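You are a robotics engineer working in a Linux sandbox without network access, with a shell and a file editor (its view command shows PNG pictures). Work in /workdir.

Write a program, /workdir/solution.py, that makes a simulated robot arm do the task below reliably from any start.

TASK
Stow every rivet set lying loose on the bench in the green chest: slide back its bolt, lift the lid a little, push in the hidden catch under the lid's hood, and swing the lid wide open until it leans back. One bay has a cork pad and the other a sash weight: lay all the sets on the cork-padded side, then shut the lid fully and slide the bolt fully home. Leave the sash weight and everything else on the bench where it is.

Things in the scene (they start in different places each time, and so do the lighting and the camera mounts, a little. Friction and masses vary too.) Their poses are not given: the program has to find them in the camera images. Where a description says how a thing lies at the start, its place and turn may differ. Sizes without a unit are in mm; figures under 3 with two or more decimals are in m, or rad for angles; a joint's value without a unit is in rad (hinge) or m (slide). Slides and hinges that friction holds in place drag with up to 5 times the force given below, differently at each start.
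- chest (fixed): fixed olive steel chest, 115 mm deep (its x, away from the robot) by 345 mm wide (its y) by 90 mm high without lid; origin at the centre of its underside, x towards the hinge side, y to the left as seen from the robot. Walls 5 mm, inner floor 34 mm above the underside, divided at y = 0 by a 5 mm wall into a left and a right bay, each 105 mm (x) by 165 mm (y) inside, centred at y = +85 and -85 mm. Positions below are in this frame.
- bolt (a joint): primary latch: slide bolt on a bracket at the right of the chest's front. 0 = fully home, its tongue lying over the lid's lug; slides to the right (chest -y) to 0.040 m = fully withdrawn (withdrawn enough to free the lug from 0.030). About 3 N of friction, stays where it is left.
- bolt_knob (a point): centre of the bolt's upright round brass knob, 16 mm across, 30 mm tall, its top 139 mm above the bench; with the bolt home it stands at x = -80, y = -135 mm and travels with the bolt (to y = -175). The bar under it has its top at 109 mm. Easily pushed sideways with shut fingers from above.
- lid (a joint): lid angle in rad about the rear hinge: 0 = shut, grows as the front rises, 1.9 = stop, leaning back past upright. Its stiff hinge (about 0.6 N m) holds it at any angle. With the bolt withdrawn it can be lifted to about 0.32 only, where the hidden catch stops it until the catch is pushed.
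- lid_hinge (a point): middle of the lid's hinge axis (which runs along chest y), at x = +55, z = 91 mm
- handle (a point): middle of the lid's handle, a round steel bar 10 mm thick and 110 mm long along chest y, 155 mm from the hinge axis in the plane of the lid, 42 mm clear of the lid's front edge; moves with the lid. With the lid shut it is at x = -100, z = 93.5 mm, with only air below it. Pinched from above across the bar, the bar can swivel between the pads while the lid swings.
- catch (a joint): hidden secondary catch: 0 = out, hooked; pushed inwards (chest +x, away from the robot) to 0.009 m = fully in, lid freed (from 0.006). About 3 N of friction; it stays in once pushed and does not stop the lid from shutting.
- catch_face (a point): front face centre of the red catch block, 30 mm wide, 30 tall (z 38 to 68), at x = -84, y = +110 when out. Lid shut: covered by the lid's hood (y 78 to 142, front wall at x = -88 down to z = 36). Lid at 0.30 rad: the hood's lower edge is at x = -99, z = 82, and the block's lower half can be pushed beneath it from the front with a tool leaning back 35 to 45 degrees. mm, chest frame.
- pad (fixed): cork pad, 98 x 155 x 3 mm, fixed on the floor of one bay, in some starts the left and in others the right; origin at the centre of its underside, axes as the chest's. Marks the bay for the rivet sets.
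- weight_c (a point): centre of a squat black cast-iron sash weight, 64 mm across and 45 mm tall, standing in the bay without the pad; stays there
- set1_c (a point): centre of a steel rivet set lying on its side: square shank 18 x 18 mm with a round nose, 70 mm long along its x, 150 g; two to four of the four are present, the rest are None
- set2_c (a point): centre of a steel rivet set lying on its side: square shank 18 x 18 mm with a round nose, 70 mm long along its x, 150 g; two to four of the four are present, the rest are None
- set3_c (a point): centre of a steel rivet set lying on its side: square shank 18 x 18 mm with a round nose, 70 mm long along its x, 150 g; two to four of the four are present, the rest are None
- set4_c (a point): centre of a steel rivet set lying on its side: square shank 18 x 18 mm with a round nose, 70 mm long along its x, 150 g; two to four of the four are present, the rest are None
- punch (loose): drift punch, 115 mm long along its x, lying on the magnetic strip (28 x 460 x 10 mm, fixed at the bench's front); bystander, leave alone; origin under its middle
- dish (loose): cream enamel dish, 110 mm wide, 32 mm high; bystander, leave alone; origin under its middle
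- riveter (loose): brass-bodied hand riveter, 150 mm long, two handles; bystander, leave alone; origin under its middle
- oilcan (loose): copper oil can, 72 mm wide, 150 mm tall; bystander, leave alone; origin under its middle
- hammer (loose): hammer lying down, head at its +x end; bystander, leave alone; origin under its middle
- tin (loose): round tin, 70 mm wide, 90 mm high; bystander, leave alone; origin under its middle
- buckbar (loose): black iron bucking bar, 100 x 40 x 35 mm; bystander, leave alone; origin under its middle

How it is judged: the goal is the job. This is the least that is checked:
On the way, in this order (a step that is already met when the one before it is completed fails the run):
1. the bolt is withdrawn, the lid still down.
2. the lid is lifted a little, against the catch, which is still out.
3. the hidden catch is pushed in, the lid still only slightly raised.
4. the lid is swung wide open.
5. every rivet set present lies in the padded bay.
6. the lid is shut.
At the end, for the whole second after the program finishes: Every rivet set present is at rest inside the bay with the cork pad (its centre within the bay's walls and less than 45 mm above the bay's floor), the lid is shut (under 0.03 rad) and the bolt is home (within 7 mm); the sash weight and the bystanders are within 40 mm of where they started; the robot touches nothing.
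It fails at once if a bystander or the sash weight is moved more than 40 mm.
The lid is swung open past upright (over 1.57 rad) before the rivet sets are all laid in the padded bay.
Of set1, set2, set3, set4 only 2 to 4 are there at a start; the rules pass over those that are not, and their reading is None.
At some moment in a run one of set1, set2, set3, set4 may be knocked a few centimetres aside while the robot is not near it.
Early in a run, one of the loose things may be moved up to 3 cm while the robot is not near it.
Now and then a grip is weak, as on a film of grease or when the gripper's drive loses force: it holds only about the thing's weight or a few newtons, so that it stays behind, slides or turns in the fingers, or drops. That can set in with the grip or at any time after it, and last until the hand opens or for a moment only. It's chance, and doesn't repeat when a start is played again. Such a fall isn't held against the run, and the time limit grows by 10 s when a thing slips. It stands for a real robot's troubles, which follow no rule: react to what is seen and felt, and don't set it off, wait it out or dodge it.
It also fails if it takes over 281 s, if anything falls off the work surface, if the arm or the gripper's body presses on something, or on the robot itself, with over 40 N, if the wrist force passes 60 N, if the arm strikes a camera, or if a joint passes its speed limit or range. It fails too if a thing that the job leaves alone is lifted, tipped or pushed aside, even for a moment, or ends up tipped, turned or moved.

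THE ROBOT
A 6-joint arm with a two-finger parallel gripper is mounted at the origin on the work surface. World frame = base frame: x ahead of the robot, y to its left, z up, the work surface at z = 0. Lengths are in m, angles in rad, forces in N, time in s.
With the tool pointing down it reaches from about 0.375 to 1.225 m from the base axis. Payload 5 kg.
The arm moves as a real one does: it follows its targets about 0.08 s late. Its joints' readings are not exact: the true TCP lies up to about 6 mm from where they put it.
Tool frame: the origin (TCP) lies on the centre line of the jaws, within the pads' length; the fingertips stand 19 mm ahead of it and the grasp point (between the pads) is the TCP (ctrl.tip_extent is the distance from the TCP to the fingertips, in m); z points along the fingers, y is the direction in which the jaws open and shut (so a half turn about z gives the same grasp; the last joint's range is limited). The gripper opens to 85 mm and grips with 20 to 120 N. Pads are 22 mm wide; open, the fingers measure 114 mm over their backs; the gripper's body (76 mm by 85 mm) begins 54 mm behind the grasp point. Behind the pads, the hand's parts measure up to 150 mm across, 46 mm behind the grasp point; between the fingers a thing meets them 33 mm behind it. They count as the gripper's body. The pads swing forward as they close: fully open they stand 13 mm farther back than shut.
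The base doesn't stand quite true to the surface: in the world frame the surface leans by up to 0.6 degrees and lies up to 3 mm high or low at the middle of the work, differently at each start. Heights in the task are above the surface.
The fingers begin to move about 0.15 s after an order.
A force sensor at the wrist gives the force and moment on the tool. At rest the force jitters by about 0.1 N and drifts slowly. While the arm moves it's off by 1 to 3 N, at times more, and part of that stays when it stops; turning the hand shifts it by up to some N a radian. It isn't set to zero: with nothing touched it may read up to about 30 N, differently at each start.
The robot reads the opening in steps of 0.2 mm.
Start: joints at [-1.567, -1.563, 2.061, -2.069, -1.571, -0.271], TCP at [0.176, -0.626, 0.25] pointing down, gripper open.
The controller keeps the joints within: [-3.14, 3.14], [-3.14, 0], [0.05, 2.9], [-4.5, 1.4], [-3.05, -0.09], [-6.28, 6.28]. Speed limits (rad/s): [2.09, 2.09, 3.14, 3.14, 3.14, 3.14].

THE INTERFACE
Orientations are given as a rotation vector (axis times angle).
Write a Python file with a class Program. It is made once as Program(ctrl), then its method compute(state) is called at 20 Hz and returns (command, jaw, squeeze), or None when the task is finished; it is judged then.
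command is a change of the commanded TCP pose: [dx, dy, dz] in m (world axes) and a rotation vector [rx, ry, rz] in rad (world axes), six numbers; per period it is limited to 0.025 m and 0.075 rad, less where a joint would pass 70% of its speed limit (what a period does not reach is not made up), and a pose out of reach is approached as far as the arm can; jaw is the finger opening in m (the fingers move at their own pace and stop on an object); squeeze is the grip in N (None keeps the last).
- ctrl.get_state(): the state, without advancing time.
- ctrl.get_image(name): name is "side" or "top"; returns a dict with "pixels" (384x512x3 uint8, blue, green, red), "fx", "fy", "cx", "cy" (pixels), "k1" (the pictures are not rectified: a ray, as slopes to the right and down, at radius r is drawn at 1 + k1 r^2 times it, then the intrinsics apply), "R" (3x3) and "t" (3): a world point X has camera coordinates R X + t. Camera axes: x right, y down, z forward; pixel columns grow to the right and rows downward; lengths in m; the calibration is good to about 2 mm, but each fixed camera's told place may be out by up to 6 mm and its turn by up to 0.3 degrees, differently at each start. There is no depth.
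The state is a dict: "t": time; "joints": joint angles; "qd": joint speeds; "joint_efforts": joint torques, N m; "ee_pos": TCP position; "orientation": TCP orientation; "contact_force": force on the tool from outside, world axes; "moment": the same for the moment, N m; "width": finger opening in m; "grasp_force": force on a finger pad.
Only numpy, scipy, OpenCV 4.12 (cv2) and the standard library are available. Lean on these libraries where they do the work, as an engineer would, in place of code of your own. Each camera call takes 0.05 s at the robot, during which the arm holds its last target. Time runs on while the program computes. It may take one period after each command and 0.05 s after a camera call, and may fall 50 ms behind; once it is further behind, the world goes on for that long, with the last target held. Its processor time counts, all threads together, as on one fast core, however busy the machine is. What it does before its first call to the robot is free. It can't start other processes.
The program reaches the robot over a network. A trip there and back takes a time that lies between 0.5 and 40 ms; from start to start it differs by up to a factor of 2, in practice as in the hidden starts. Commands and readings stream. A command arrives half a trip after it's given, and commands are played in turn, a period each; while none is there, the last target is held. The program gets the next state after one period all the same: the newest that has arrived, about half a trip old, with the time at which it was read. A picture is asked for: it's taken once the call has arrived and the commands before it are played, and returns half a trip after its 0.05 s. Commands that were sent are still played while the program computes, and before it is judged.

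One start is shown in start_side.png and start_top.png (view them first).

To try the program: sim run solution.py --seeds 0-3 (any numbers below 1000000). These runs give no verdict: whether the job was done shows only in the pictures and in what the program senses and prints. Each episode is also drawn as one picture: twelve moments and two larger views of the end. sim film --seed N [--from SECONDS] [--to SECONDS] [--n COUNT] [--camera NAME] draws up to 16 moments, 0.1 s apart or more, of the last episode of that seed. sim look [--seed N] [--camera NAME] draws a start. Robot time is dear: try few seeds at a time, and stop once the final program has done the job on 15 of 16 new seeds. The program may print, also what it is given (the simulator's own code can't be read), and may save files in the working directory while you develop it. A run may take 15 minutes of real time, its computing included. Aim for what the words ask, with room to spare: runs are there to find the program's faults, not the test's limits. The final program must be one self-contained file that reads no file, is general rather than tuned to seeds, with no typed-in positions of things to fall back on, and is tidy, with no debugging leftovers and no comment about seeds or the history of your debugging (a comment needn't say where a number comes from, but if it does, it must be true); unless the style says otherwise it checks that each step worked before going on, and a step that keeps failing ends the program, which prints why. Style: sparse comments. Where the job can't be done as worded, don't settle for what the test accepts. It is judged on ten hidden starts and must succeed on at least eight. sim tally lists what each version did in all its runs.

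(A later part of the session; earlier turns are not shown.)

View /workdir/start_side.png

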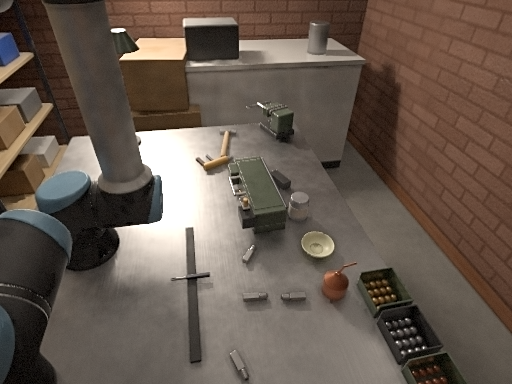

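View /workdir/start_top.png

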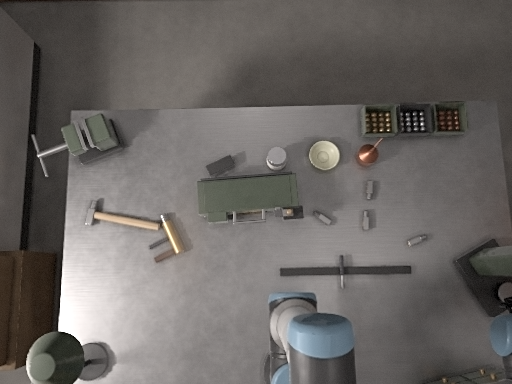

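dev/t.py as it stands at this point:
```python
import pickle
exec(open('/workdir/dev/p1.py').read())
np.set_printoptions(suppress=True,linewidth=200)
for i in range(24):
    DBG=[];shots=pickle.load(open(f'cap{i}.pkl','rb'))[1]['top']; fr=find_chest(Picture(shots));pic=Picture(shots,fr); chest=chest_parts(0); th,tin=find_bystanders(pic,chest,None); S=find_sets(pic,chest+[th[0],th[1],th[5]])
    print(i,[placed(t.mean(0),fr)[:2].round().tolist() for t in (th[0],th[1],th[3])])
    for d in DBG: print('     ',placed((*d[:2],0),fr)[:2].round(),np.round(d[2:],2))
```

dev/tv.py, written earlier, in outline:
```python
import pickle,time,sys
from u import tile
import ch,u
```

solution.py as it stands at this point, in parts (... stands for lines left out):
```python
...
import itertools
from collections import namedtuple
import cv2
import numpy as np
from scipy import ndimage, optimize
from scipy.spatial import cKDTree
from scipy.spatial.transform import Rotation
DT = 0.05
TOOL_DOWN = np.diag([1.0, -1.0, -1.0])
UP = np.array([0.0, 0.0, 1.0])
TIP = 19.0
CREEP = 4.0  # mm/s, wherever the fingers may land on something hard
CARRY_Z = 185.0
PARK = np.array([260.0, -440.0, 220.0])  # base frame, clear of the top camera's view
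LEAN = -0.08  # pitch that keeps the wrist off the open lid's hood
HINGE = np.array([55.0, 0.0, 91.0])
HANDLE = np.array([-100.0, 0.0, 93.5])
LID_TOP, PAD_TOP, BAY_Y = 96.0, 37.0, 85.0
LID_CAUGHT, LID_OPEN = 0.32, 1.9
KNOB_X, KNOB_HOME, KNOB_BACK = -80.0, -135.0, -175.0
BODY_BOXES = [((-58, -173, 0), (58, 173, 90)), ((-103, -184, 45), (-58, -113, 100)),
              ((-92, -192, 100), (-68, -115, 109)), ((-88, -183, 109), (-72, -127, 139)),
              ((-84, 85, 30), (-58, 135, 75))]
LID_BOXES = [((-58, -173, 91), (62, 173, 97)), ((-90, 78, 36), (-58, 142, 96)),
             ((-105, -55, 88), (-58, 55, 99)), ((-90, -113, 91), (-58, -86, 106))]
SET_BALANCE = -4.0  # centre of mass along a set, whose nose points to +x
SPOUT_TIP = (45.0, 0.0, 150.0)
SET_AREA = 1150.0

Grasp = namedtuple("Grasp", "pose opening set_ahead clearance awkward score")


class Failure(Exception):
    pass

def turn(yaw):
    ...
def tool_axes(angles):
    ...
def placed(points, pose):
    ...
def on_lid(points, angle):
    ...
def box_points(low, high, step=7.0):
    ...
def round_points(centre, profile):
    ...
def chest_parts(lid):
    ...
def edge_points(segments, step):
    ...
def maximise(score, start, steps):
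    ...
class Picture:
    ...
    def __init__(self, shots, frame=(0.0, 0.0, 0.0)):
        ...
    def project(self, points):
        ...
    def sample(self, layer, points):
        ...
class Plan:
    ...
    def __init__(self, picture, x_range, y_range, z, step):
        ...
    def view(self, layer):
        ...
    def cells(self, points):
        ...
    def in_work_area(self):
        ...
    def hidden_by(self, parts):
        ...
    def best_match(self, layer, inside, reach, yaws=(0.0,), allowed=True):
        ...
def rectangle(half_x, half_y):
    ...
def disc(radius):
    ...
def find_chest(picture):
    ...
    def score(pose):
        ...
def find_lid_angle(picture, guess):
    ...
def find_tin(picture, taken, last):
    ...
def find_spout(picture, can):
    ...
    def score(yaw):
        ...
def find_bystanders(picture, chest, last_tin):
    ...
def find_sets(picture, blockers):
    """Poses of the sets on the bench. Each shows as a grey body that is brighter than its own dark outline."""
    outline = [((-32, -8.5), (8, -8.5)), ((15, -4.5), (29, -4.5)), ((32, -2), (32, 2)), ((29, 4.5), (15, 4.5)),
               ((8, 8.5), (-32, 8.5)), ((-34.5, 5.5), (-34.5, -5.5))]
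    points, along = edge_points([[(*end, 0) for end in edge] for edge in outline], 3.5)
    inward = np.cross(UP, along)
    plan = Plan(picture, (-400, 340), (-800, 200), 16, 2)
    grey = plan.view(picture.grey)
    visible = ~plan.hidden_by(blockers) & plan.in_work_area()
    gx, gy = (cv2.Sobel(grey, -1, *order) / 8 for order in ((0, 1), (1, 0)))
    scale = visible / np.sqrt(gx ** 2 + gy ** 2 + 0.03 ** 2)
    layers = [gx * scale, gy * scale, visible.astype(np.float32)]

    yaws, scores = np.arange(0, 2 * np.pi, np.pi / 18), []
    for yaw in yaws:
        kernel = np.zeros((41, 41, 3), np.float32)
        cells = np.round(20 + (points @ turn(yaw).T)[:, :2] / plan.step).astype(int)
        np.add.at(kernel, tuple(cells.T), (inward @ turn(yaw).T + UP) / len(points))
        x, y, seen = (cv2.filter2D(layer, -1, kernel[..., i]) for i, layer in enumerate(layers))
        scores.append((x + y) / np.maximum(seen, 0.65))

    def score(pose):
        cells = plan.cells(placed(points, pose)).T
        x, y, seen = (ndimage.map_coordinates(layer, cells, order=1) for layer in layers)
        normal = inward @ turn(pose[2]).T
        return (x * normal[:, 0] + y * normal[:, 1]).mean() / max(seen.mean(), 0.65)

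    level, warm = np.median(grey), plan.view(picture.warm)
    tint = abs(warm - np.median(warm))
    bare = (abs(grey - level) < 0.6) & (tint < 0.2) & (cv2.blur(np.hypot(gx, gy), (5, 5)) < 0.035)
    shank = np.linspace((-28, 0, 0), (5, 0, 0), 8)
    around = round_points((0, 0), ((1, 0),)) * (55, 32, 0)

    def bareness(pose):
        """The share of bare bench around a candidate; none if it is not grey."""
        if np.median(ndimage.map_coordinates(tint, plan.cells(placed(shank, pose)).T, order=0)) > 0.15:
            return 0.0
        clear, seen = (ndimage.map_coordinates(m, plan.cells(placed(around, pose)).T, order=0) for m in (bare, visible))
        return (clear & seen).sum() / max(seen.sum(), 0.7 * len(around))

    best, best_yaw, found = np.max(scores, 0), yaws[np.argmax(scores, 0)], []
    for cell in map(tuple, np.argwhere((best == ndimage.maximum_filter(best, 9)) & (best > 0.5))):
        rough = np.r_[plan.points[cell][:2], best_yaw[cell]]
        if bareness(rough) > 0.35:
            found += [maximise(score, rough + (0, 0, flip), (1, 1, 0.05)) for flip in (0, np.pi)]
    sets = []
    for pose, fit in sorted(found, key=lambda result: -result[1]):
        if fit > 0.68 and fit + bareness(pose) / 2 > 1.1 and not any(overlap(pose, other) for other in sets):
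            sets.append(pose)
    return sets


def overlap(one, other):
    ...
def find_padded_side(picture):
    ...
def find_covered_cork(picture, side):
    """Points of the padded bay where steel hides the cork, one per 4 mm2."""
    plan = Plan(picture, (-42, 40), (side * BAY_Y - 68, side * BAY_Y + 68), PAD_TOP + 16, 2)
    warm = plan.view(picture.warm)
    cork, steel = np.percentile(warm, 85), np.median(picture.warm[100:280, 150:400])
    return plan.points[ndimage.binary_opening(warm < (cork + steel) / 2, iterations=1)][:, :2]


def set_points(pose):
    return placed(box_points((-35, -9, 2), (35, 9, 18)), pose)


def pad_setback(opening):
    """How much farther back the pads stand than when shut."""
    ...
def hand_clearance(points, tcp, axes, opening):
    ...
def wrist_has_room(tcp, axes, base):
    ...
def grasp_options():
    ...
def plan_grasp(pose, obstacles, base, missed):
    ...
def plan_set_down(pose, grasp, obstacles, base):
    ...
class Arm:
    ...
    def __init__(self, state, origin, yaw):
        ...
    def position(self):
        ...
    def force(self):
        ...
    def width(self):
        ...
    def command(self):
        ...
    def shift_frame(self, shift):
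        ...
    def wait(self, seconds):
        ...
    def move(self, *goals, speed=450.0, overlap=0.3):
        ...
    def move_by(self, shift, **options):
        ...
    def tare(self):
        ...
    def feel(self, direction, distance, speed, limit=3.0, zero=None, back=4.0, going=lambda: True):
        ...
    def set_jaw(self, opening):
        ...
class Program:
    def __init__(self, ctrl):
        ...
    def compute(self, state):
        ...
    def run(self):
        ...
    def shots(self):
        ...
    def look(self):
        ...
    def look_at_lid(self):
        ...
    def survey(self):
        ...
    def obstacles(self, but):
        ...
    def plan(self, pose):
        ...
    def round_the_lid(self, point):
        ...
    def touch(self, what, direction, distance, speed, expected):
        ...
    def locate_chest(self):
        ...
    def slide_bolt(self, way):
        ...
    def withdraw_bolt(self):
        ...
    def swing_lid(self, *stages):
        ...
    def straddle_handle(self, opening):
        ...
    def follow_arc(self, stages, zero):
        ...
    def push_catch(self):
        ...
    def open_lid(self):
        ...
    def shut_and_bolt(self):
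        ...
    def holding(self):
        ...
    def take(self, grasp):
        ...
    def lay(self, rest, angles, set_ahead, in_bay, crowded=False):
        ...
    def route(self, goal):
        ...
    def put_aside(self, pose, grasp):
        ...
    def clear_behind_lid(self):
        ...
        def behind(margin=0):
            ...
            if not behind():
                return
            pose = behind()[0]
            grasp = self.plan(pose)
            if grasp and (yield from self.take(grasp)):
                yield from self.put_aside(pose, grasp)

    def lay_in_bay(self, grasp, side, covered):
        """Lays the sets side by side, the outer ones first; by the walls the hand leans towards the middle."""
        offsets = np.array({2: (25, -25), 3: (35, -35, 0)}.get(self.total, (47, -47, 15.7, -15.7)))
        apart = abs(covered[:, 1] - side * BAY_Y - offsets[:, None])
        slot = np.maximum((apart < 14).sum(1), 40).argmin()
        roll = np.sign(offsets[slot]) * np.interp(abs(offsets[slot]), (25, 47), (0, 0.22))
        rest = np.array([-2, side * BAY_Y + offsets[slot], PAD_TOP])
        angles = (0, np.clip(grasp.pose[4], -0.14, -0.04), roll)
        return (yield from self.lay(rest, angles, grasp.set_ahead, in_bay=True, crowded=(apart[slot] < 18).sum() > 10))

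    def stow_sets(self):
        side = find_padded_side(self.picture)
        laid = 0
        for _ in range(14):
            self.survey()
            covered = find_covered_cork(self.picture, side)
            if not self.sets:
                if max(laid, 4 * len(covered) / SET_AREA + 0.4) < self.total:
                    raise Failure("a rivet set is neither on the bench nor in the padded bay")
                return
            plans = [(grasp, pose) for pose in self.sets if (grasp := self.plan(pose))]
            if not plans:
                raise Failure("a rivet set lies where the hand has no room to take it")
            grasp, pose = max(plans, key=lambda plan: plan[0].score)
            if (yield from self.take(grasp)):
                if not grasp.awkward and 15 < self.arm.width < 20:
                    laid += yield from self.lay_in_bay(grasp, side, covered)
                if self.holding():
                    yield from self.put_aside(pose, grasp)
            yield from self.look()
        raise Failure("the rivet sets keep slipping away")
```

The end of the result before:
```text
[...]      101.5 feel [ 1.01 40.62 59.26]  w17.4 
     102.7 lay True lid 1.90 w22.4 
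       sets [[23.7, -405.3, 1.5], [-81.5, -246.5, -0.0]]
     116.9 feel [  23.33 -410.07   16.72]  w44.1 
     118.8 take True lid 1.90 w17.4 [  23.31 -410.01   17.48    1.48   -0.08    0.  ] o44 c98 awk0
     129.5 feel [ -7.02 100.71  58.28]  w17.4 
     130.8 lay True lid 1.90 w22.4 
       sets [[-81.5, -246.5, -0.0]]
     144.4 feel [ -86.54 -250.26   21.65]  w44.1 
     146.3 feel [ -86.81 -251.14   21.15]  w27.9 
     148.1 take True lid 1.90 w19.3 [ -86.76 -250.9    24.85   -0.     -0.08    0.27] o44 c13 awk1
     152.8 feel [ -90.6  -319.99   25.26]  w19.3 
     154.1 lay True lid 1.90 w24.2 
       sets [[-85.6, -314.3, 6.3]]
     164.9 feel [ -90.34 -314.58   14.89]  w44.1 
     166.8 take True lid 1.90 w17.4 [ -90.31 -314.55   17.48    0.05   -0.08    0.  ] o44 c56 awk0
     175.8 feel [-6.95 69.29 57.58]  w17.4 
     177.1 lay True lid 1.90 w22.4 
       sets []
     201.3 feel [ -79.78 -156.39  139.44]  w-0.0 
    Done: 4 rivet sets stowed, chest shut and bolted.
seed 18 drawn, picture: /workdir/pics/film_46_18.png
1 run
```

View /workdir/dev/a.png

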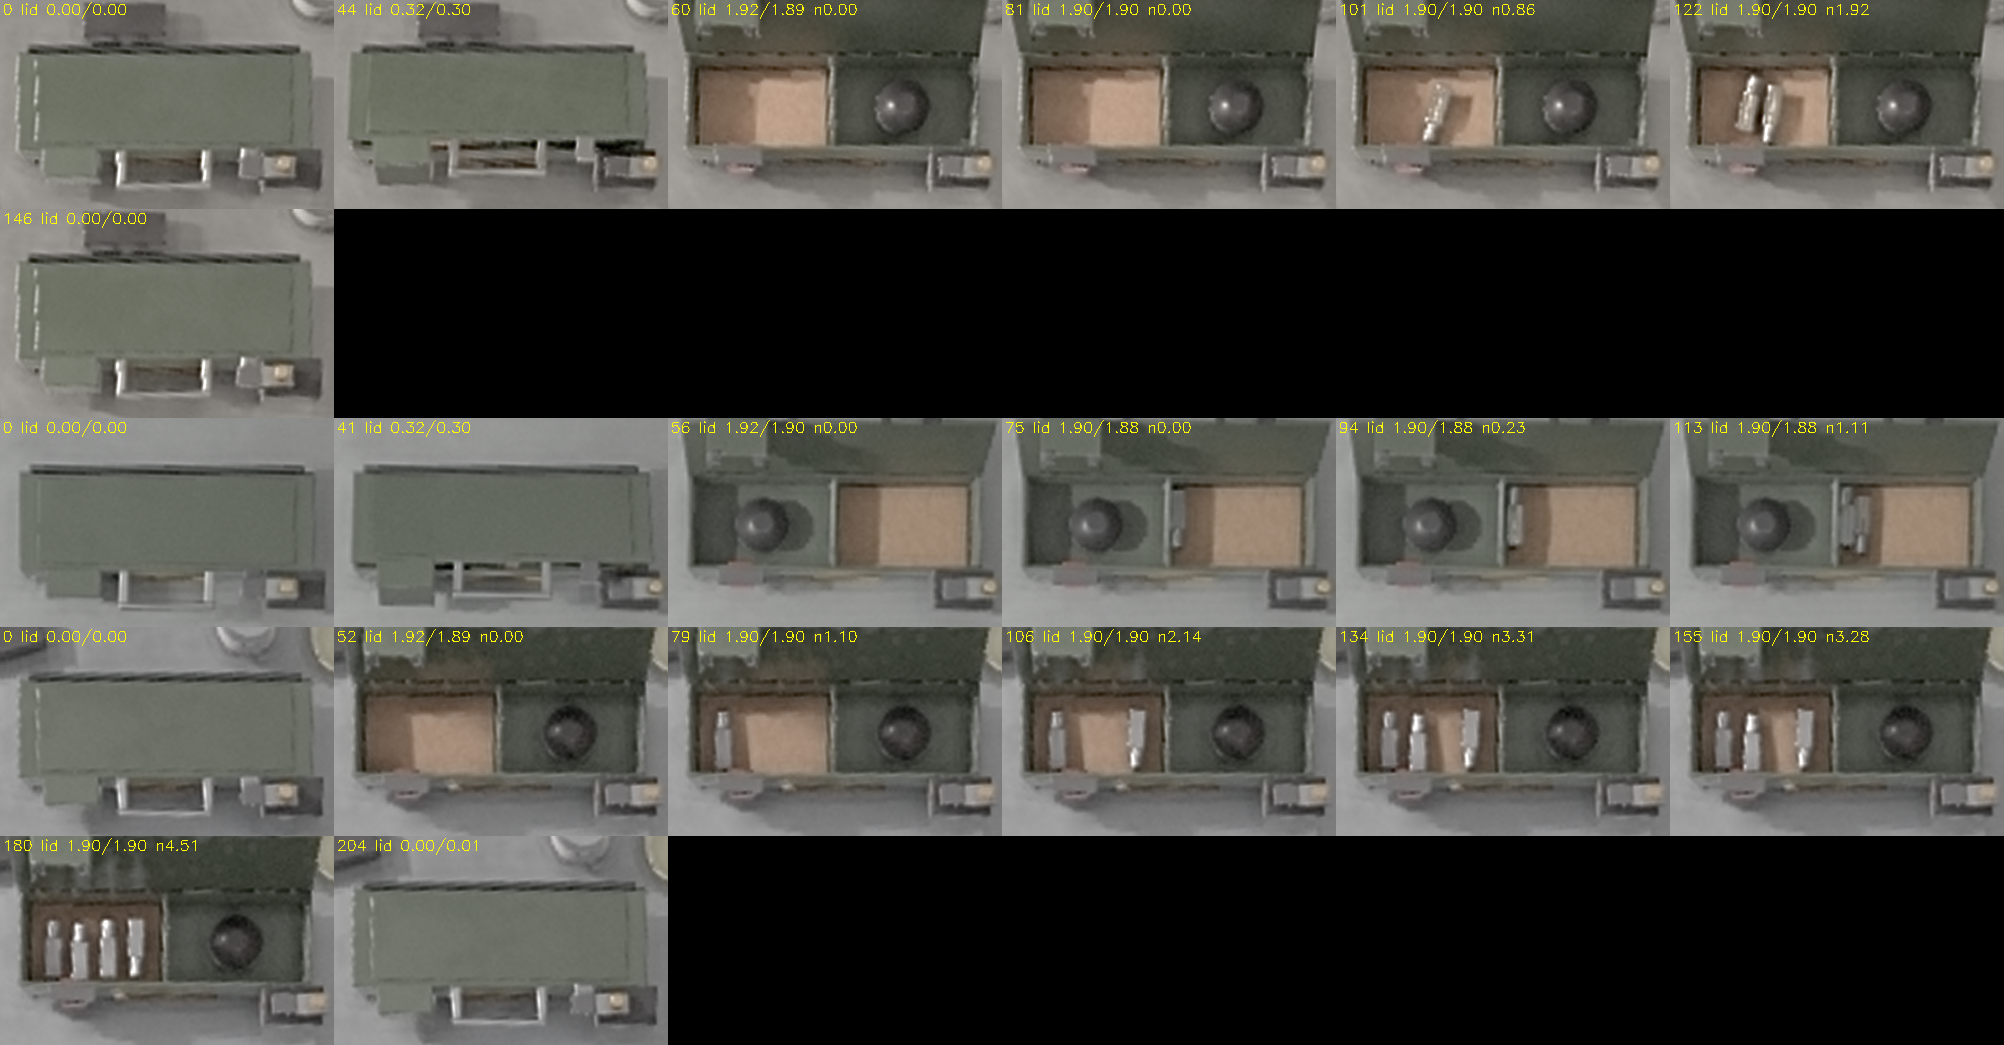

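```bash
cd /workdir; python3 - <<'E'
exec(open('/workdir/dev/ed.py').read())
rep("SET_AREA = 1150.0\n","")
rep("def set_points",'''def bay_changed(before, after, side):
    plan = Plan(after, (-50, 50), (side * BAY_Y - 82, side * BAY_Y + 82), PAD_TOP + 16, 2)
    change = plan.view(after.log) - plan.view(before.log)
    change = cv2.blur(np.linalg.norm(change - np.median(change, (0, 1)), axis=-1), (3, 3))
    return np.sum(change > 0.15) * plan.step ** 2 > 300


def set_points''')
rep("where steel hides the cork, one per 4 mm2.","where steel hides the cork.")
rep("def lay_in_bay(self, grasp, side, covered):","def lay_in_bay(self, grasp, side, untidy):")
rep("        offsets = np.array({2","        covered = find_covered_cork(self.picture, side)\n        offsets = np.array({2")
rep("        return (yield from self.lay(rest, angles, grasp.set_ahead, in_bay=True, crowded=(apart[slot] < 18).sum() > 10))","        crowded = untidy or (apart[slot] < 18).sum() > 10\n        return (yield from self.lay(rest, angles, grasp.set_ahead, in_bay=True, crowded=crowded))")
s=s[:s.index("    def stow_sets")]+'''    def stow_sets(self):
        side = find_padded_side(self.picture)
        laid = fallen_in = 0
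        for _ in range(14):
            self.survey()
            if not self.sets:
                if laid + fallen_in < self.total:
                    raise Failure("a rivet set is neither on the bench nor in the padded bay")
                return
            plans = [(grasp, pose) for pose in self.sets if (grasp := self.plan(pose))]
            if not plans:
                raise Failure("a rivet set lies where the hand has no room to take it")
            grasp, pose = max(plans, key=lambda plan: plan[0].score)
            before, stowed = self.picture, False
            if (yield from self.take(grasp)):
                if not grasp.awkward and 15 < self.arm.width < 20:
                    stowed = yield from self.lay_in_bay(grasp, side, untidy=fallen_in > 0)
                if self.holding():
                    yield from self.put_aside(pose, grasp)
            yield from self.look()
            laid += stowed
            fallen_in += not stowed and bay_changed(before, self.picture, side)
        raise Failure("the rivet sets keep slipping away")
'''
save()
E
cd dev; cat > t.py <<'E'
import pickle,glob
exec(open('/workdir/solution.py').read().replace("** 2 > 300","** 2"))
for f in sorted(glob.glob('run*.pkl')):
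    fr,ims=pickle.load(open(f,'rb')); P=[Picture(sh,fr) for t,l,sh in ims if l>1.8]
    if P: sd=find_padded_side(P[0]); print(f,[int(bay_changed(a,b,sd)) for a,b in zip(P,P[1:])])
E
python3 t.py; sed -n '/^class Arm/,$p' ../solution.py
```

```text
run51_18.pkl [4196, 3788]
run52_4.pkl [4460, 4216]
run53_11.pkl [3200, 0, 3468]
run53_2.pkl [1912, 2240, 4088]
run55_15.pkl [3892, 4300, 5296, 7120]
run56_17.pkl [3608, 4268, 4560, 6532]
run60_9.pkl [4368, 108, 3688, 4104]
run61_19.pkl [4552, 3828]
run61_23.pkl [4096, 3600, 5896, 7028]
run61_3.pkl [4052, 20, 3980, 5740, 104, 7312]
run62_6.pkl [3940, 3496, 0, 3652]
run62_7.pkl [4000, 4652, 6000, 188, 7888]
run64_15.pkl [120, 4660, 6264]
run65_13.pkl [4080, 3724, 4840, 6904]
run66_0.pkl [3504, 3656, 0, 4688, 0, 6780]
class Arm:
    """Motions as generators, one yield per period. A pose is x, y, z, yaw, pitch, roll in the chest frame."""

    def __init__(self, state, origin, yaw):
        self.state = state
        self.origin, self.axes = np.array(origin), turn(yaw)
        hand = self.axes.T @ Rotation.from_rotvec(state["orientation"]).as_matrix() @ TOOL_DOWN
        self.pose = np.r_[self.position, Rotation.from_matrix(hand).as_euler("ZYX")]
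        self.sent = self.pose.copy()
        self.jaw, self.squeeze = self.width, 60.0

    @property
    def position(self):
        return (self.state["ee_pos"] * 1000 - self.origin) @ self.axes

    @property
    def force(self):
        return self.state["contact_force"] @ self.axes

    @property
    def width(self):
        return self.state["width"] * 1000

    def command(self):
        shift = self.axes @ (self.pose - self.sent)[:3] / 1000
        spin = Rotation.from_matrix(tool_axes(self.pose[3:]) @ tool_axes(self.sent[3:]).T).as_rotvec()
        self.sent = self.pose.copy()
        return np.r_[shift, self.axes @ spin], self.jaw / 1000, self.squeeze

    def shift_frame(self, shift):
        self.origin = self.origin + self.axes @ shift
        self.pose[:3] -= shift
        self.sent[:3] -= shift

    def wait(self, seconds):
        for _ in range(round(seconds / DT)):
            yield

    def move(self, *goals, speed=450.0, overlap=0.3):
        """Smooth legs through the goals (poses or positions), each starting before the last has ended."""
        start = last = self.pose.copy()
        legs, end, spare = [], 0.0, 0.0
        for goal in goals:
            goal = np.r_[goal, last[len(goal):]]
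            step, last = goal - last, goal
            length = np.linalg.norm(step[:3])
            span = max(1.57 * length / speed, np.sqrt(length / 300), 1.57 * np.linalg.norm(step[3:]) / 1.1, 2 * DT)
            begin = end - min(spare, overlap * span)
            legs.append((begin, span, step))
            end, spare = begin + span, overlap * span
        for t in np.arange(DT, end + DT, DT):
            self.pose = start + sum(s * (1 - np.cos(np.pi * np.clip((t - b) / d, 0, 1))) / 2 for b, d, s in legs)
            yield

    def move_by(self, shift, **options):
        yield from self.move(self.pose[:3] + shift, **options)

    def tare(self):
        yield from self.wait(0.2)
        readings = []
        for _ in range(3):
            readings.append(self.force)
            yield
        return np.mean(readings, 0)

    def feel(self, direction, distance, speed, limit=3.0, zero=None, back=4.0, going=lambda: True):
        """Creep until resisted, then back off; returns where that was, or None."""
        direction = np.asarray(direction, float)
        if zero is None:
            zero = yield from self.tare()
        steps = int(np.ceil(distance / speed / DT))
        for i in range(steps + 3):
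            if not going():
                break
            if i < steps:
                self.pose[:3] += direction * distance / steps
            yield
            if (zero - self.force) @ direction > limit:
                contact = self.position
                self.pose[:3] -= direction * back
                yield from self.wait(0.1)
                return contact
        return None

    def set_jaw(self, opening):
        self.jaw = opening
        yield from self.wait(0.25 + abs(opening - self.width) / 110)


class Program:
    def __init__(self, ctrl):
        self.ctrl = ctrl
        self.arm = None
        self.lid, self.lid_doubt = 0.0, 0.0
        self.bench_z, self.bench_doubt = 0.0, 9.0
        self.tin, self.total, self.missed = None, 0, []
        self.job = self.run()

    def compute(self, state):
        self.state = state
        if self.arm:
            self.arm.state = state
        try:
            next(self.job)
        except StopIteration:
            return None
        except Failure as reason:
            print(f"Giving up: {reason}.")
            return None
        return self.arm.command()

    def run(self):
        shots = self.shots()
        self.frame = find_chest(Picture(shots))
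        self.arm = Arm(self.state, (*self.frame[:2], 0), self.frame[2])
        self.picture = Picture(shots, self.frame)
        self.shut_reading = find_lid_angle(self.picture, 0.0)
        self.survey()
        if not self.sets:
            raise Failure("no rivet set is in sight")
        yield from self.locate_chest()
        yield from self.withdraw_bolt()
        yield from self.open_lid()
        yield from self.stow_sets()
        yield from self.shut_and_bolt()
        print(f"Done: {self.total} rivet sets stowed, chest shut and bolted.")

    # Looking

    def shots(self):
        return [self.ctrl.get_image("top") for _ in range(3)]

    def look(self):
        arm = self.arm
        park = (PARK - arm.origin) @ arm.axes
        yield from arm.move(*self.round_the_lid(arm.pose), (*park, -0.5, 0, 0))
        yield from arm.wait(0.15)
        self.picture = Picture(self.shots(), self.frame)

    def look_at_lid(self):
        yield from self.look()
        self.lid, self.lid_doubt = find_lid_angle(self.picture, self.lid), 0.07

    def survey(self):
        chest = chest_parts(self.lid)
        things, self.tin = find_bystanders(self.picture, chest, self.tin)
        self.fixtures = np.vstack(chest + things)
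        self.sets = find_sets(self.picture, chest + [things[0], things[1], things[-1]])
        self.total = max(self.total, len(self.sets))

    def obstacles(self, but):
        return np.vstack([self.fixtures] + [set_points(pose) for pose in self.sets if pose is not but])

    def plan(self, pose):
        grasp = plan_grasp(pose, self.obstacles(but=pose), self.picture.base, self.missed)
        return grasp if grasp and grasp.clearance > 2 else None

    def round_the_lid(self, point):
        """The waypoint, if one is needed, that takes the hand between the point and the open bench."""
        x, y, z = point[:3]
        if self.lid < 0.5 or y < -270 or z > 280:
            return []
        return [(x, -280, z)] if x > 20 else [(-140, y, max(z, 200))] if x > -130 and y > -150 else []

    # The chest

    def touch(self, what, direction, distance, speed, expected):
        """Shifts the frame along the direction so that the touch is where the chest's drawing has it."""
        contact = yield from self.arm.feel(direction, distance, speed)
        if contact is None:
            raise Failure(f"the {what} is not where it was seen")
        self.arm.shift_frame(np.abs(direction) * (contact - expected))

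    def locate_chest(self):
        arm = self.arm
        arm.jaw = 0
        yield from arm.move((-20, 100, 220, 0, 0, 0), (-20, 100, LID_TOP + TIP + 14))
        yield from self.touch("lid", (0, 0, -1), 30, CREEP, LID_TOP + TIP)
        yield from arm.move((-20, 100, 135), (-128, 115, 135), (-128, 115, 105), overlap=0.2)
        yield from self.touch("hood", (1, 0, 0), 55, 14, -101)
        yield from arm.move((-108, 115, 135), (-20, 213, 135), (-20, 213, 105), overlap=0.2)
        yield from self.touch("chest's left side", (0, -1, 0), 55, 14, 186)
        yield from arm.move((-20, 192, CARRY_Z))

    def slide_bolt(self, way):
        """Pushes the knob along y to its stop with shut fingers; true if the stop is the bolt's own."""
        arm = self.arm
        start, end = (KNOB_HOME, KNOB_BACK)[::-way] - way * np.array([29.0, 19.0])
        arm.jaw, arm.squeeze = 0, 100
        yield from arm.move((KNOB_X, start, CARRY_Z, 0, 0, 0), (KNOB_X, start, 120 + TIP), overlap=0.15)
        stop = yield from arm.feel((0, way, 0), 60, 15, limit=22)
        yield from arm.move_by((0, -4 * way, 0))
        yield from arm.move((*arm.pose[:2], CARRY_Z))
        return stop is not None and abs(stop[1] - end) < 6

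    def withdraw_bolt(self):
        for _ in range(3):
            if (yield from self.slide_bolt(-1)):
                return
        raise Failure("the bolt does not slide back")

    def swing_lid(self, *stages):
        """Swings the lid by its handle through (angle, rate) stages; returns "stop", "end" or "slip"."""
        arm = self.arm
        opening = round(np.interp(self.lid, (0.6, 1.2), (38, 66))) if self.lid_doubt else 38
        outcome = "slip"
        if (yield from self.straddle_handle(opening)):
            zero = yield from arm.tare()
            for _ in range(opening // 3 + 8):
                arm.jaw = max(arm.jaw - 3, 0)
                arm.pose[0] += 0.025 * (arm.force - zero)[0]
                yield
            arm.squeeze = 40
            yield from arm.wait(0.25)
            if 6 < arm.width < 13:
                outcome = yield from self.follow_arc(stages, zero)
        yield from arm.set_jaw(max(opening, arm.width))
        yield from arm.move((*arm.pose[:2], max(arm.pose[2] + 55, CARRY_Z)))
        if outcome == "slip":
            print("Lost the lid's handle.")
        return outcome

    def straddle_handle(self, opening):
        """Centres the open fingers on the bar, feeling for it if only the camera has told where it is."""
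        arm = self.arm
        handle = on_lid(HANDLE, self.lid)
        arm.jaw, arm.squeeze = opening, 20
        yield from arm.move((*handle[:2], max(handle[2] + 55, CARRY_Z), -np.pi / 2, 0, 0), handle + 32 * UP, overlap=0.1)
        if self.lid_doubt:
            if (yield from arm.feel(-UP, 15, CREEP)) is not None:
                return False
            yield from arm.move(handle, speed=60)
            contact = yield from arm.feel((-1, 0, 0), opening - 8, 10)
            if contact is None:
                return False
            bar_x = contact[0] + arm.width / 2 - 4.2
            if self.lid > 0.5:
                self.lid = optimize.brentq(lambda angle: on_lid(HANDLE, angle)[0] - bar_x, 0, np.pi)
                self.lid_doubt = 0.02
            handle = np.r_[bar_x, on_lid(HANDLE, self.lid)[1:]]
        yield from arm.move(handle - 2 * UP, speed=100)
        return True

    def follow_arc(self, stages, zero):
        """Drives along the handle's arc and gives way across it."""
        arm = self.arm
        give, width = arm.pose[:3] - on_lid(HANDLE, self.lid), arm.width
        way, rate, drag = np.sign(stages[-1][0] - self.lid), 0.0, []
        for (goal, top_rate), (_, next_rate) in zip(stages, stages[1:] + ((0, 0.03),)):
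            while (goal - self.lid) * way > 0:
                rate = min(top_rate, rate + DT, np.sqrt(next_rate ** 2 + 1.4 * abs(goal - self.lid)))
                self.lid += way * rate * DT
                outward = np.array([-np.cos(self.lid), 0, np.sin(self.lid)])
                onward = way * np.array([np.sin(self.lid), 0, np.cos(self.lid)])
                force = arm.force - zero
                give += outward * (force @ outward) * (0.008 + 0.014 * outward[0] ** 2) + (0, 0.015 * force[1], 0)
                arm.pose[:3] = on_lid(HANDLE, self.lid) + give
                yield
                if abs(arm.width - width) > 3:
                    return "slip"
                drag.append((zero - arm.force) @ onward)
                usual = np.percentile(drag[-40:-3], 85) if len(drag) > 14 and rate < 0.07 else np.inf
                if drag[-1] > min(usual + 5, 30 if rate < 0.07 else 36):
                    arm.pose[:3] = arm.position - 0.8 * onward
                    yield from arm.wait(0.15)
                    return "stop"
        yield from arm.wait(0.15)
        return "end"

    def push_catch(self):
        """The hand leans back under the hood, and to the left so that the wrist stays clear of the base."""
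        arm = self.arm
        lean = (0, -np.pi / 4, -0.7)
        ready = np.array([-114.0, 116.0, 50.0])
        axis = tool_axes(lean)[:, 2]
        near, far = ready - 45 * axis, ready - 80 * axis + 70 * UP
        arm.jaw, arm.squeeze = 0, 100
        yield from arm.move((*far, *lean), near, ready, overlap=0.15)
        stop = yield from arm.feel((1, 0, 0), 26, 9, limit=20)
        yield from arm.move(ready, near, far, (-130, 60, 200, -1, 0, 0), overlap=0.15)
        return stop is not None and stop[0] > -97

    def open_lid(self):
        catch_in = False
        for _ in range(6):
            if not catch_in:
                outcome = yield from self.swing_lid((LID_CAUGHT - 0.02 - self.lid_doubt, 0.25), (0.48, 0.04))
                if outcome == "stop" and self.lid > 0.22:
                    self.lid, self.lid_doubt = LID_CAUGHT - 0.005, 0.0
                    catch_in = yield from self.push_catch()
            if catch_in:
                if self.lid < 0.5:
                    yield from self.clear_behind_lid()
                outcome = yield from self.swing_lid((LID_CAUGHT + 0.06 + self.lid_doubt, 0.05),
                                                    (LID_OPEN - 0.04 - self.lid_doubt, 0.5), (LID_OPEN + 0.12, 0.045))
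                catch_in = not (outcome == "stop" and self.lid < 0.5)
            yield from self.look_at_lid()
            if catch_in and outcome == "stop" and self.lid > LID_OPEN - 0.1:
                self.lid, self.lid_doubt = LID_OPEN - 0.005, 0.0
                return
            catch_in = catch_in or self.lid > LID_CAUGHT + 0.1
        raise Failure("the lid does not swing open" if catch_in else "the catch does not release the lid")

    def shut_and_bolt(self):
        for _ in range(5):
            yield from self.arm.move((*self.arm.pose[:2], max(self.arm.pose[2], on_lid(HANDLE, self.lid)[2] + 55)))
            outcome = yield from self.swing_lid((0.35, 0.5), (0.04 + self.lid_doubt, 0.22), (-0.25, 0.03))
            if outcome == "stop" and self.lid < 0.06 + self.lid_doubt:
                self.lid = 0.0
                bolted = yield from self.slide_bolt(1)
                yield from self.look_at_lid()
                if bolted and self.lid < self.shut_reading + 0.12:
                    return
                yield from self.withdraw_bolt()
            else:
                yield from self.look_at_lid()
        raise Failure("the lid does not shut far enough for the bolt")

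    # The rivet sets

    def holding(self):
        return self.arm.width > self.arm.jaw + 4

    def take(self, grasp):
        """Feels its way down to the bench, grips, and lifts; true if a set is in the hand."""
        arm = self.arm
        axis = tool_axes(grasp.pose[3:])[:, 2]
        bottom = grasp.pose[:3] + self.bench_z * UP
        down = axis / -axis[2]
        high = bottom - down * (CARRY_Z - bottom[2])
        arm.jaw, arm.squeeze = grasp.opening, 20
        gap = 19 + self.bench_doubt + 25 * (grasp.clearance < 5)
        entry = [(*point[:2], CARRY_Z + 20) for point in self.round_the_lid(high)]
        yield from arm.move(*entry, (*high, *grasp.pose[3:]), bottom - down * gap, overlap=0.1)
        shut = 63 if grasp.opening > 80 else 5
        advance = pad_setback(grasp.opening) - pad_setback(shut)
        contact = yield from arm.feel(axis, (gap + self.bench_doubt + 4) / -axis[2], CREEP, back=advance + 1.5)
        if contact is None or contact[2] - bottom[2] > self.bench_doubt + 2:
            print("The fingers did not get down to the bench.")
            self.bench_doubt = 9.0
        else:
            self.bench_z, self.bench_doubt = contact[2] - grasp.pose[2], 5.0
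            if grasp.pose[5]:
                yield from arm.set_jaw(28)
                yield from arm.feel(-UP, 6, CREEP, back=2)
            yield from arm.set_jaw(shut)
        yield from arm.move(arm.pose[:3] - 25 * down, speed=100)
        yield from arm.move(high, speed=250)
        if not self.holding():
            print("The set stayed behind or fell.")
            self.missed.append(grasp)
        return self.holding()

    def lay(self, rest, angles, set_ahead, in_bay, crowded=False):
        """Lowers the held set onto the rest point; false if it fell or something tall is in its way."""
        arm = self.arm
        axes = tool_axes(angles)
        way = -UP if in_bay else axes[:, 2]
        down = way / -way[2]
        bottom = rest + 9 * UP - set_ahead * axes[:, 0] - 12 * axes[:, 2]
        high = bottom - down * (CARRY_Z - bottom[2])
        yield from arm.move(*self.route(high), (*high, *angles), speed=330, overlap=0.25)
        yield from arm.move(bottom - down * (62 if in_bay else 40), speed=250)
        zero = yield from arm.tare()
        contact = None
        for height, speed in ((25, 25), (10, CREEP if crowded else 11), (-12, CREEP)):
            if contact is None and self.holding():
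                distance = (arm.pose[2] - bottom[2] - height) / -way[2]
                contact = yield from arm.feel(way, distance, speed, 4, zero, back=1.5, going=self.holding)
        laid = self.holding() and not (in_bay and (contact is None or contact[2] - bottom[2] > 25))
        if laid:
            yield from arm.set_jaw(max(arm.width, 16) + 5)
        else:
            print("Something is in the set's way." if self.holding() else "The set fell.")
        yield from arm.move(arm.pose[:3] - 25 * down, speed=120)
        yield from arm.move(high)
        return laid

    def route(self, goal):
        """Waypoints for a carried set that keep it clear of the open lid and of the other bay."""
        if self.lid < 0.5:
            return []
        x, y, z = self.arm.pose[:3]
        if goal[1] < -270:
            return self.round_the_lid((x, y, z))
        points = [(x, -280, z)] if x > 20 and y > -270 else []
        if goal[1] > 0:
            points += [(-140, -230, z)] * bool(x > -130 and y < -170) + [(-140, goal[1] - 20, z)]
        elif x > 20:
            points += [(-10, -260, z)]
        return points

    def put_aside(self, pose, grasp):
        """Sets the held set down on the open bench, to be taken afresh."""
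        spot, angles = plan_set_down(pose, grasp, self.obstacles(but=pose), self.picture.base)
        yield from self.lay(np.r_[spot, self.bench_z], angles, grasp.set_ahead, in_bay=False)

    def clear_behind_lid(self):
        """Brings forward any set that the open lid would hide or overhang."""
        def behind(margin=0):
            return [pose for pose in self.sets if pose[0] > 30 - margin and pose[1] > -265 - margin]

        for _ in range(4):
            if behind(margin=90):
                yield from self.look()
                self.survey()
            if not behind():
                return
            pose = behind()[0]
            grasp = self.plan(pose)
            if grasp and (yield from self.take(grasp)):
                yield from self.put_aside(pose, grasp)

    def lay_in_bay(self, grasp, side, untidy):
        """Lays the sets side by side, the outer ones first; by the walls the hand leans towards the middle."""
        covered = find_covered_cork(self.picture, side)
        offsets = np.array({2: (25, -25), 3: (35, -35, 0)}.get(self.total, (47, -47, 15.7, -15.7)))
        apart = abs(covered[:, 1] - side * BAY_Y - offsets[:, None])
        slot = np.maximum((apart < 14).sum(1), 40).argmin()
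        roll = np.sign(offsets[slot]) * np.interp(abs(offsets[slot]), (25, 47), (0, 0.22))
        rest = np.array([-2, side * BAY_Y + offsets[slot], PAD_TOP])
        angles = (0, np.clip(grasp.pose[4], -0.14, -0.04), roll)
        crowded = untidy or (apart[slot] < 18).sum() > 10
        return (yield from self.lay(rest, angles, grasp.set_ahead, in_bay=True, crowded=crowded))

    def stow_sets(self):
        side = find_padded_side(self.picture)
        laid = fallen_in = 0
        for _ in range(14):
            self.survey()
            if not self.sets:
                if laid + fallen_in < self.total:
                    raise Failure("a rivet set is neither on the bench nor in the padded bay")
                return
            plans = [(grasp, pose) for pose in self.sets if (grasp := self.plan(pose))]
            if not plans:
                raise Failure("a rivet set lies where the hand has no room to take it")
            grasp, pose = max(plans, key=lambda plan: plan[0].score)
            before, stowed = self.picture, False
            if (yield from self.take(grasp)):
                if not grasp.awkward and 15 < self.arm.width < 20:
                    stowed = yield from self.lay_in_bay(grasp, side, untidy=fallen_in > 0)
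                if self.holding():
                    yield from self.put_aside(pose, grasp)
            yield from self.look()
            laid += stowed
            fallen_in += not stowed and bay_changed(before, self.picture, side)
        raise Failure("the rivet sets keep slipping away")
```

```bash
cd /workdir/dev; cat > t.py <<'E'
import pickle,glob,numpy as np
np.set_printoptions(suppress=True,precision=2,linewidth=200)
for f in sorted(glob.glob('log[0-9]*.pkl')):
    h=open(f,'rb');L=[]
    while 1:
        try: L.append(pickle.load(h))
        except EOFError: break
    t=np.array([l[1] for l in L]);q=np.array([l[7] for l in L]);ok=(t[4:]-t[:-4])>.15
    v=abs(q[4:]-q[:-4])[ok]/(t[4:]-t[:-4])[ok,None]/[2.09,2.09,3.14,3.14,3.14,3.14]; k=v.max(1).argmax()
    print(f,v.max(0),'at',round(t[k],1),L[k][2][:3].round(),'q3max %.2f'%q[:,2].max(),'enderr',(L[-1][2][:3]-L[-1][3]))
E
python3 t.py; cat > t2.py <<'E'
import pickle,glob
src=open('/workdir/solution.py').read().replace("""        if fit > 0.68 and fit""","""        if not any(overlap(pose, other) for other in sets): D.append((fit,fit+bareness(pose)/2,*pose[:2]))
        if fit > 0.68 and fit""")
exec(src); np.set_printoptions(suppress=True,precision=2,linewidth=200)
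from multiprocessing import Pool
def f(fn):
    global D
    cv2.setNumThreads(1);fr,ims=pickle.load(open(fn,'rb'));out=[];tin=None
    for t,l,sh in ims:
        D=[];p=Picture(sh,fr);c=chest_parts(l);th,tin=find_bystanders(p,c,tin);find_sets(p,c+[th[0],th[1],th[-1]]); out+=[(*np.round(d,2).tolist(),fn,round(t)) for d in D]
    return out
R=sum(Pool(4).map(f,glob.glob('run*.pkl')),[])
A=[r for r in R if r[0]>.68 and r[1]>1.1];B=[r for r in R if r not in A]
print(len(A));[print(r) for r in sorted(A,key=lambda r:r[1])[:8]];print();[print(r) for r in sorted(B,key=lambda r:-min(r[1]-1.1,r[0]-.68))[:8]]
E
OMP_NUM_THREADS=1 python3 t2.py
```

```text
log51_18.pkl [0.63 0.37 0.16 0.26 0.23 0.64] at 65.7 [-170. -264.  246.] q3max 2.58 enderr [0.08 0.05 0.01]
log52_4.pkl [0.61 0.45 0.16 0.43 0.24 0.56] at 107.8 [-194.  -91.  206.] q3max 2.72 enderr [0.11 0.05 0.01]
log53_11.pkl [0.66 0.33 0.16 0.32 0.24 0.54] at 78.4 [-170. -175.  207.] q3max 2.64 enderr [0.05 0.02 0.01]
log53_2.pkl [0.54 0.43 0.15 0.42 0.24 0.64] at 43.8 [-157. -165.  202.] q3max 2.70 enderr [0.05 0.04 0.03]
log55_15.pkl [0.68 0.32 0.16 0.28 0.24 0.61] at 111.6 [-210. -249.  207.] q3max 2.56 enderr [0.07 0.03 0.01]
log56_17.pkl [0.62 0.34 0.16 0.26 0.24 0.53] at 104.4 [-192. -319.  206.] q3max 2.55 enderr [0.09 0.04 0.01]
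log60_9.pkl [0.51 0.31 0.15 0.3  0.24 0.51] at 146.4 [-140. -276.  292.] q3max 2.53 enderr [0.07 0.03 0.  ]
log61_19.pkl [0.55 0.32 0.16 0.29 0.24 0.5 ] at 79.2 [-257. -317.  208.] q3max 2.59 enderr [0.06 0.04 0.01]
log61_23.pkl [0.64 0.29 0.19 0.27 0.24 0.49] at 106.9 [-224. -333.  208.] q3max 2.53 enderr [0.05 0.02 0.  ]
log61_3.pkl [0.54 0.32 0.22 0.31 0.24 0.57] at 122.1 [-177. -410.  198.] q3max 2.62 enderr [ 0.11  0.03 -0.01]
log62_6.pkl [0.57 0.38 0.22 0.41 0.24 0.59] at 43.9 [-209. -228.  204.] q3max 2.60 enderr [0.06 0.03 0.01]
log62_7.pkl [0.6  0.28 0.16 0.27 0.24 0.51] at 104.2 [-220. -230.  206.] q3max 2.50 enderr [0.07 0.03 0.  ]
log64_15.pkl [0.63 0.31 0.16 0.29 0.24 0.58] at 103.8 [-288. -145.  197.] q3max 2.56 enderr [0.07 0.04 0.01]
log65_13.pkl [0.55 0.3  0.16 0.27 0.25 0.61] at 129.9 [-229. -495.  199.] q3max 2.52 enderr [0.05 0.01 0.  ]
log66_0.pkl [0.57 0.34 0.24 0.28 0.24 0.54] at 106.8 [-245. -189.  207.] q3max 2.54 enderr [0.12 0.04 0.  ]
186
(0.83, 1.17, -96.68, -187.83, 'run62_6.pkl', 41)
(0.83, 1.17, -96.71, -187.84, 'run62_6.pkl', 57)
(0.83, 1.17, -96.68, -187.85, 'run62_6.pkl', 83)
(0.83, 1.17, -96.68, -187.84, 'run62_6.pkl', 109)
(0.89, 1.24, -191.96, 71.57, 'run64_15.pkl', 81)
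(0.77, 1.24, -96.5, -200.14, 'run66_0.pkl', 136)
(0.88, 1.25, -192.05, 71.61, 'run64_15.pkl', 101)
(0.78, 1.25, -96.49, -200.33, 'run66_0.pkl', 0)

(0.68, 1.06, 216.01, -249.94, 'run53_2.pkl', 0)
(0.67, 1.05, 204.61, -239.05, 'run53_2.pkl', 0)
(0.66, 1.05, 214.34, -249.1, 'run53_2.pkl', 0)
(0.68, 1.04, 198.95, -230.14, 'run53_2.pkl', 0)
(0.64, 1.04, 198.73, -231.31, 'run53_2.pkl', 41)
(0.63, 1.04, 197.69, -194.65, 'run53_2.pkl', 94)
(0.67, 1.03, 203.58, -238.25, 'run53_2.pkl', 0)
(0.67, 1.03, 199.6, -231.05, 'run53_2.pkl', 0)
```

```bash
cd /workdir/dev; python3 -c "
from tv import *
fr,ims=pickle.load(open('run53_2.pkl','rb'))
im=draw(ims[0][2],fr,0); p=(Picture(ims[0][2],fr).project(np.array([210,-243,16.]))*3-(540,330)).astype(int); cv2.circle(im,tuple(p),30,(0,255,0))
cv2.imwrite('a.png',cv2.resize(im,None,fx=1.7,fy=1.7))"
```

View /workdir/dev/a.png

```text
3 lid 0.0 t 0.1 0.9 0.1 (-68,-301) c37 (-60,-413) c77 (122,-278) c14
```

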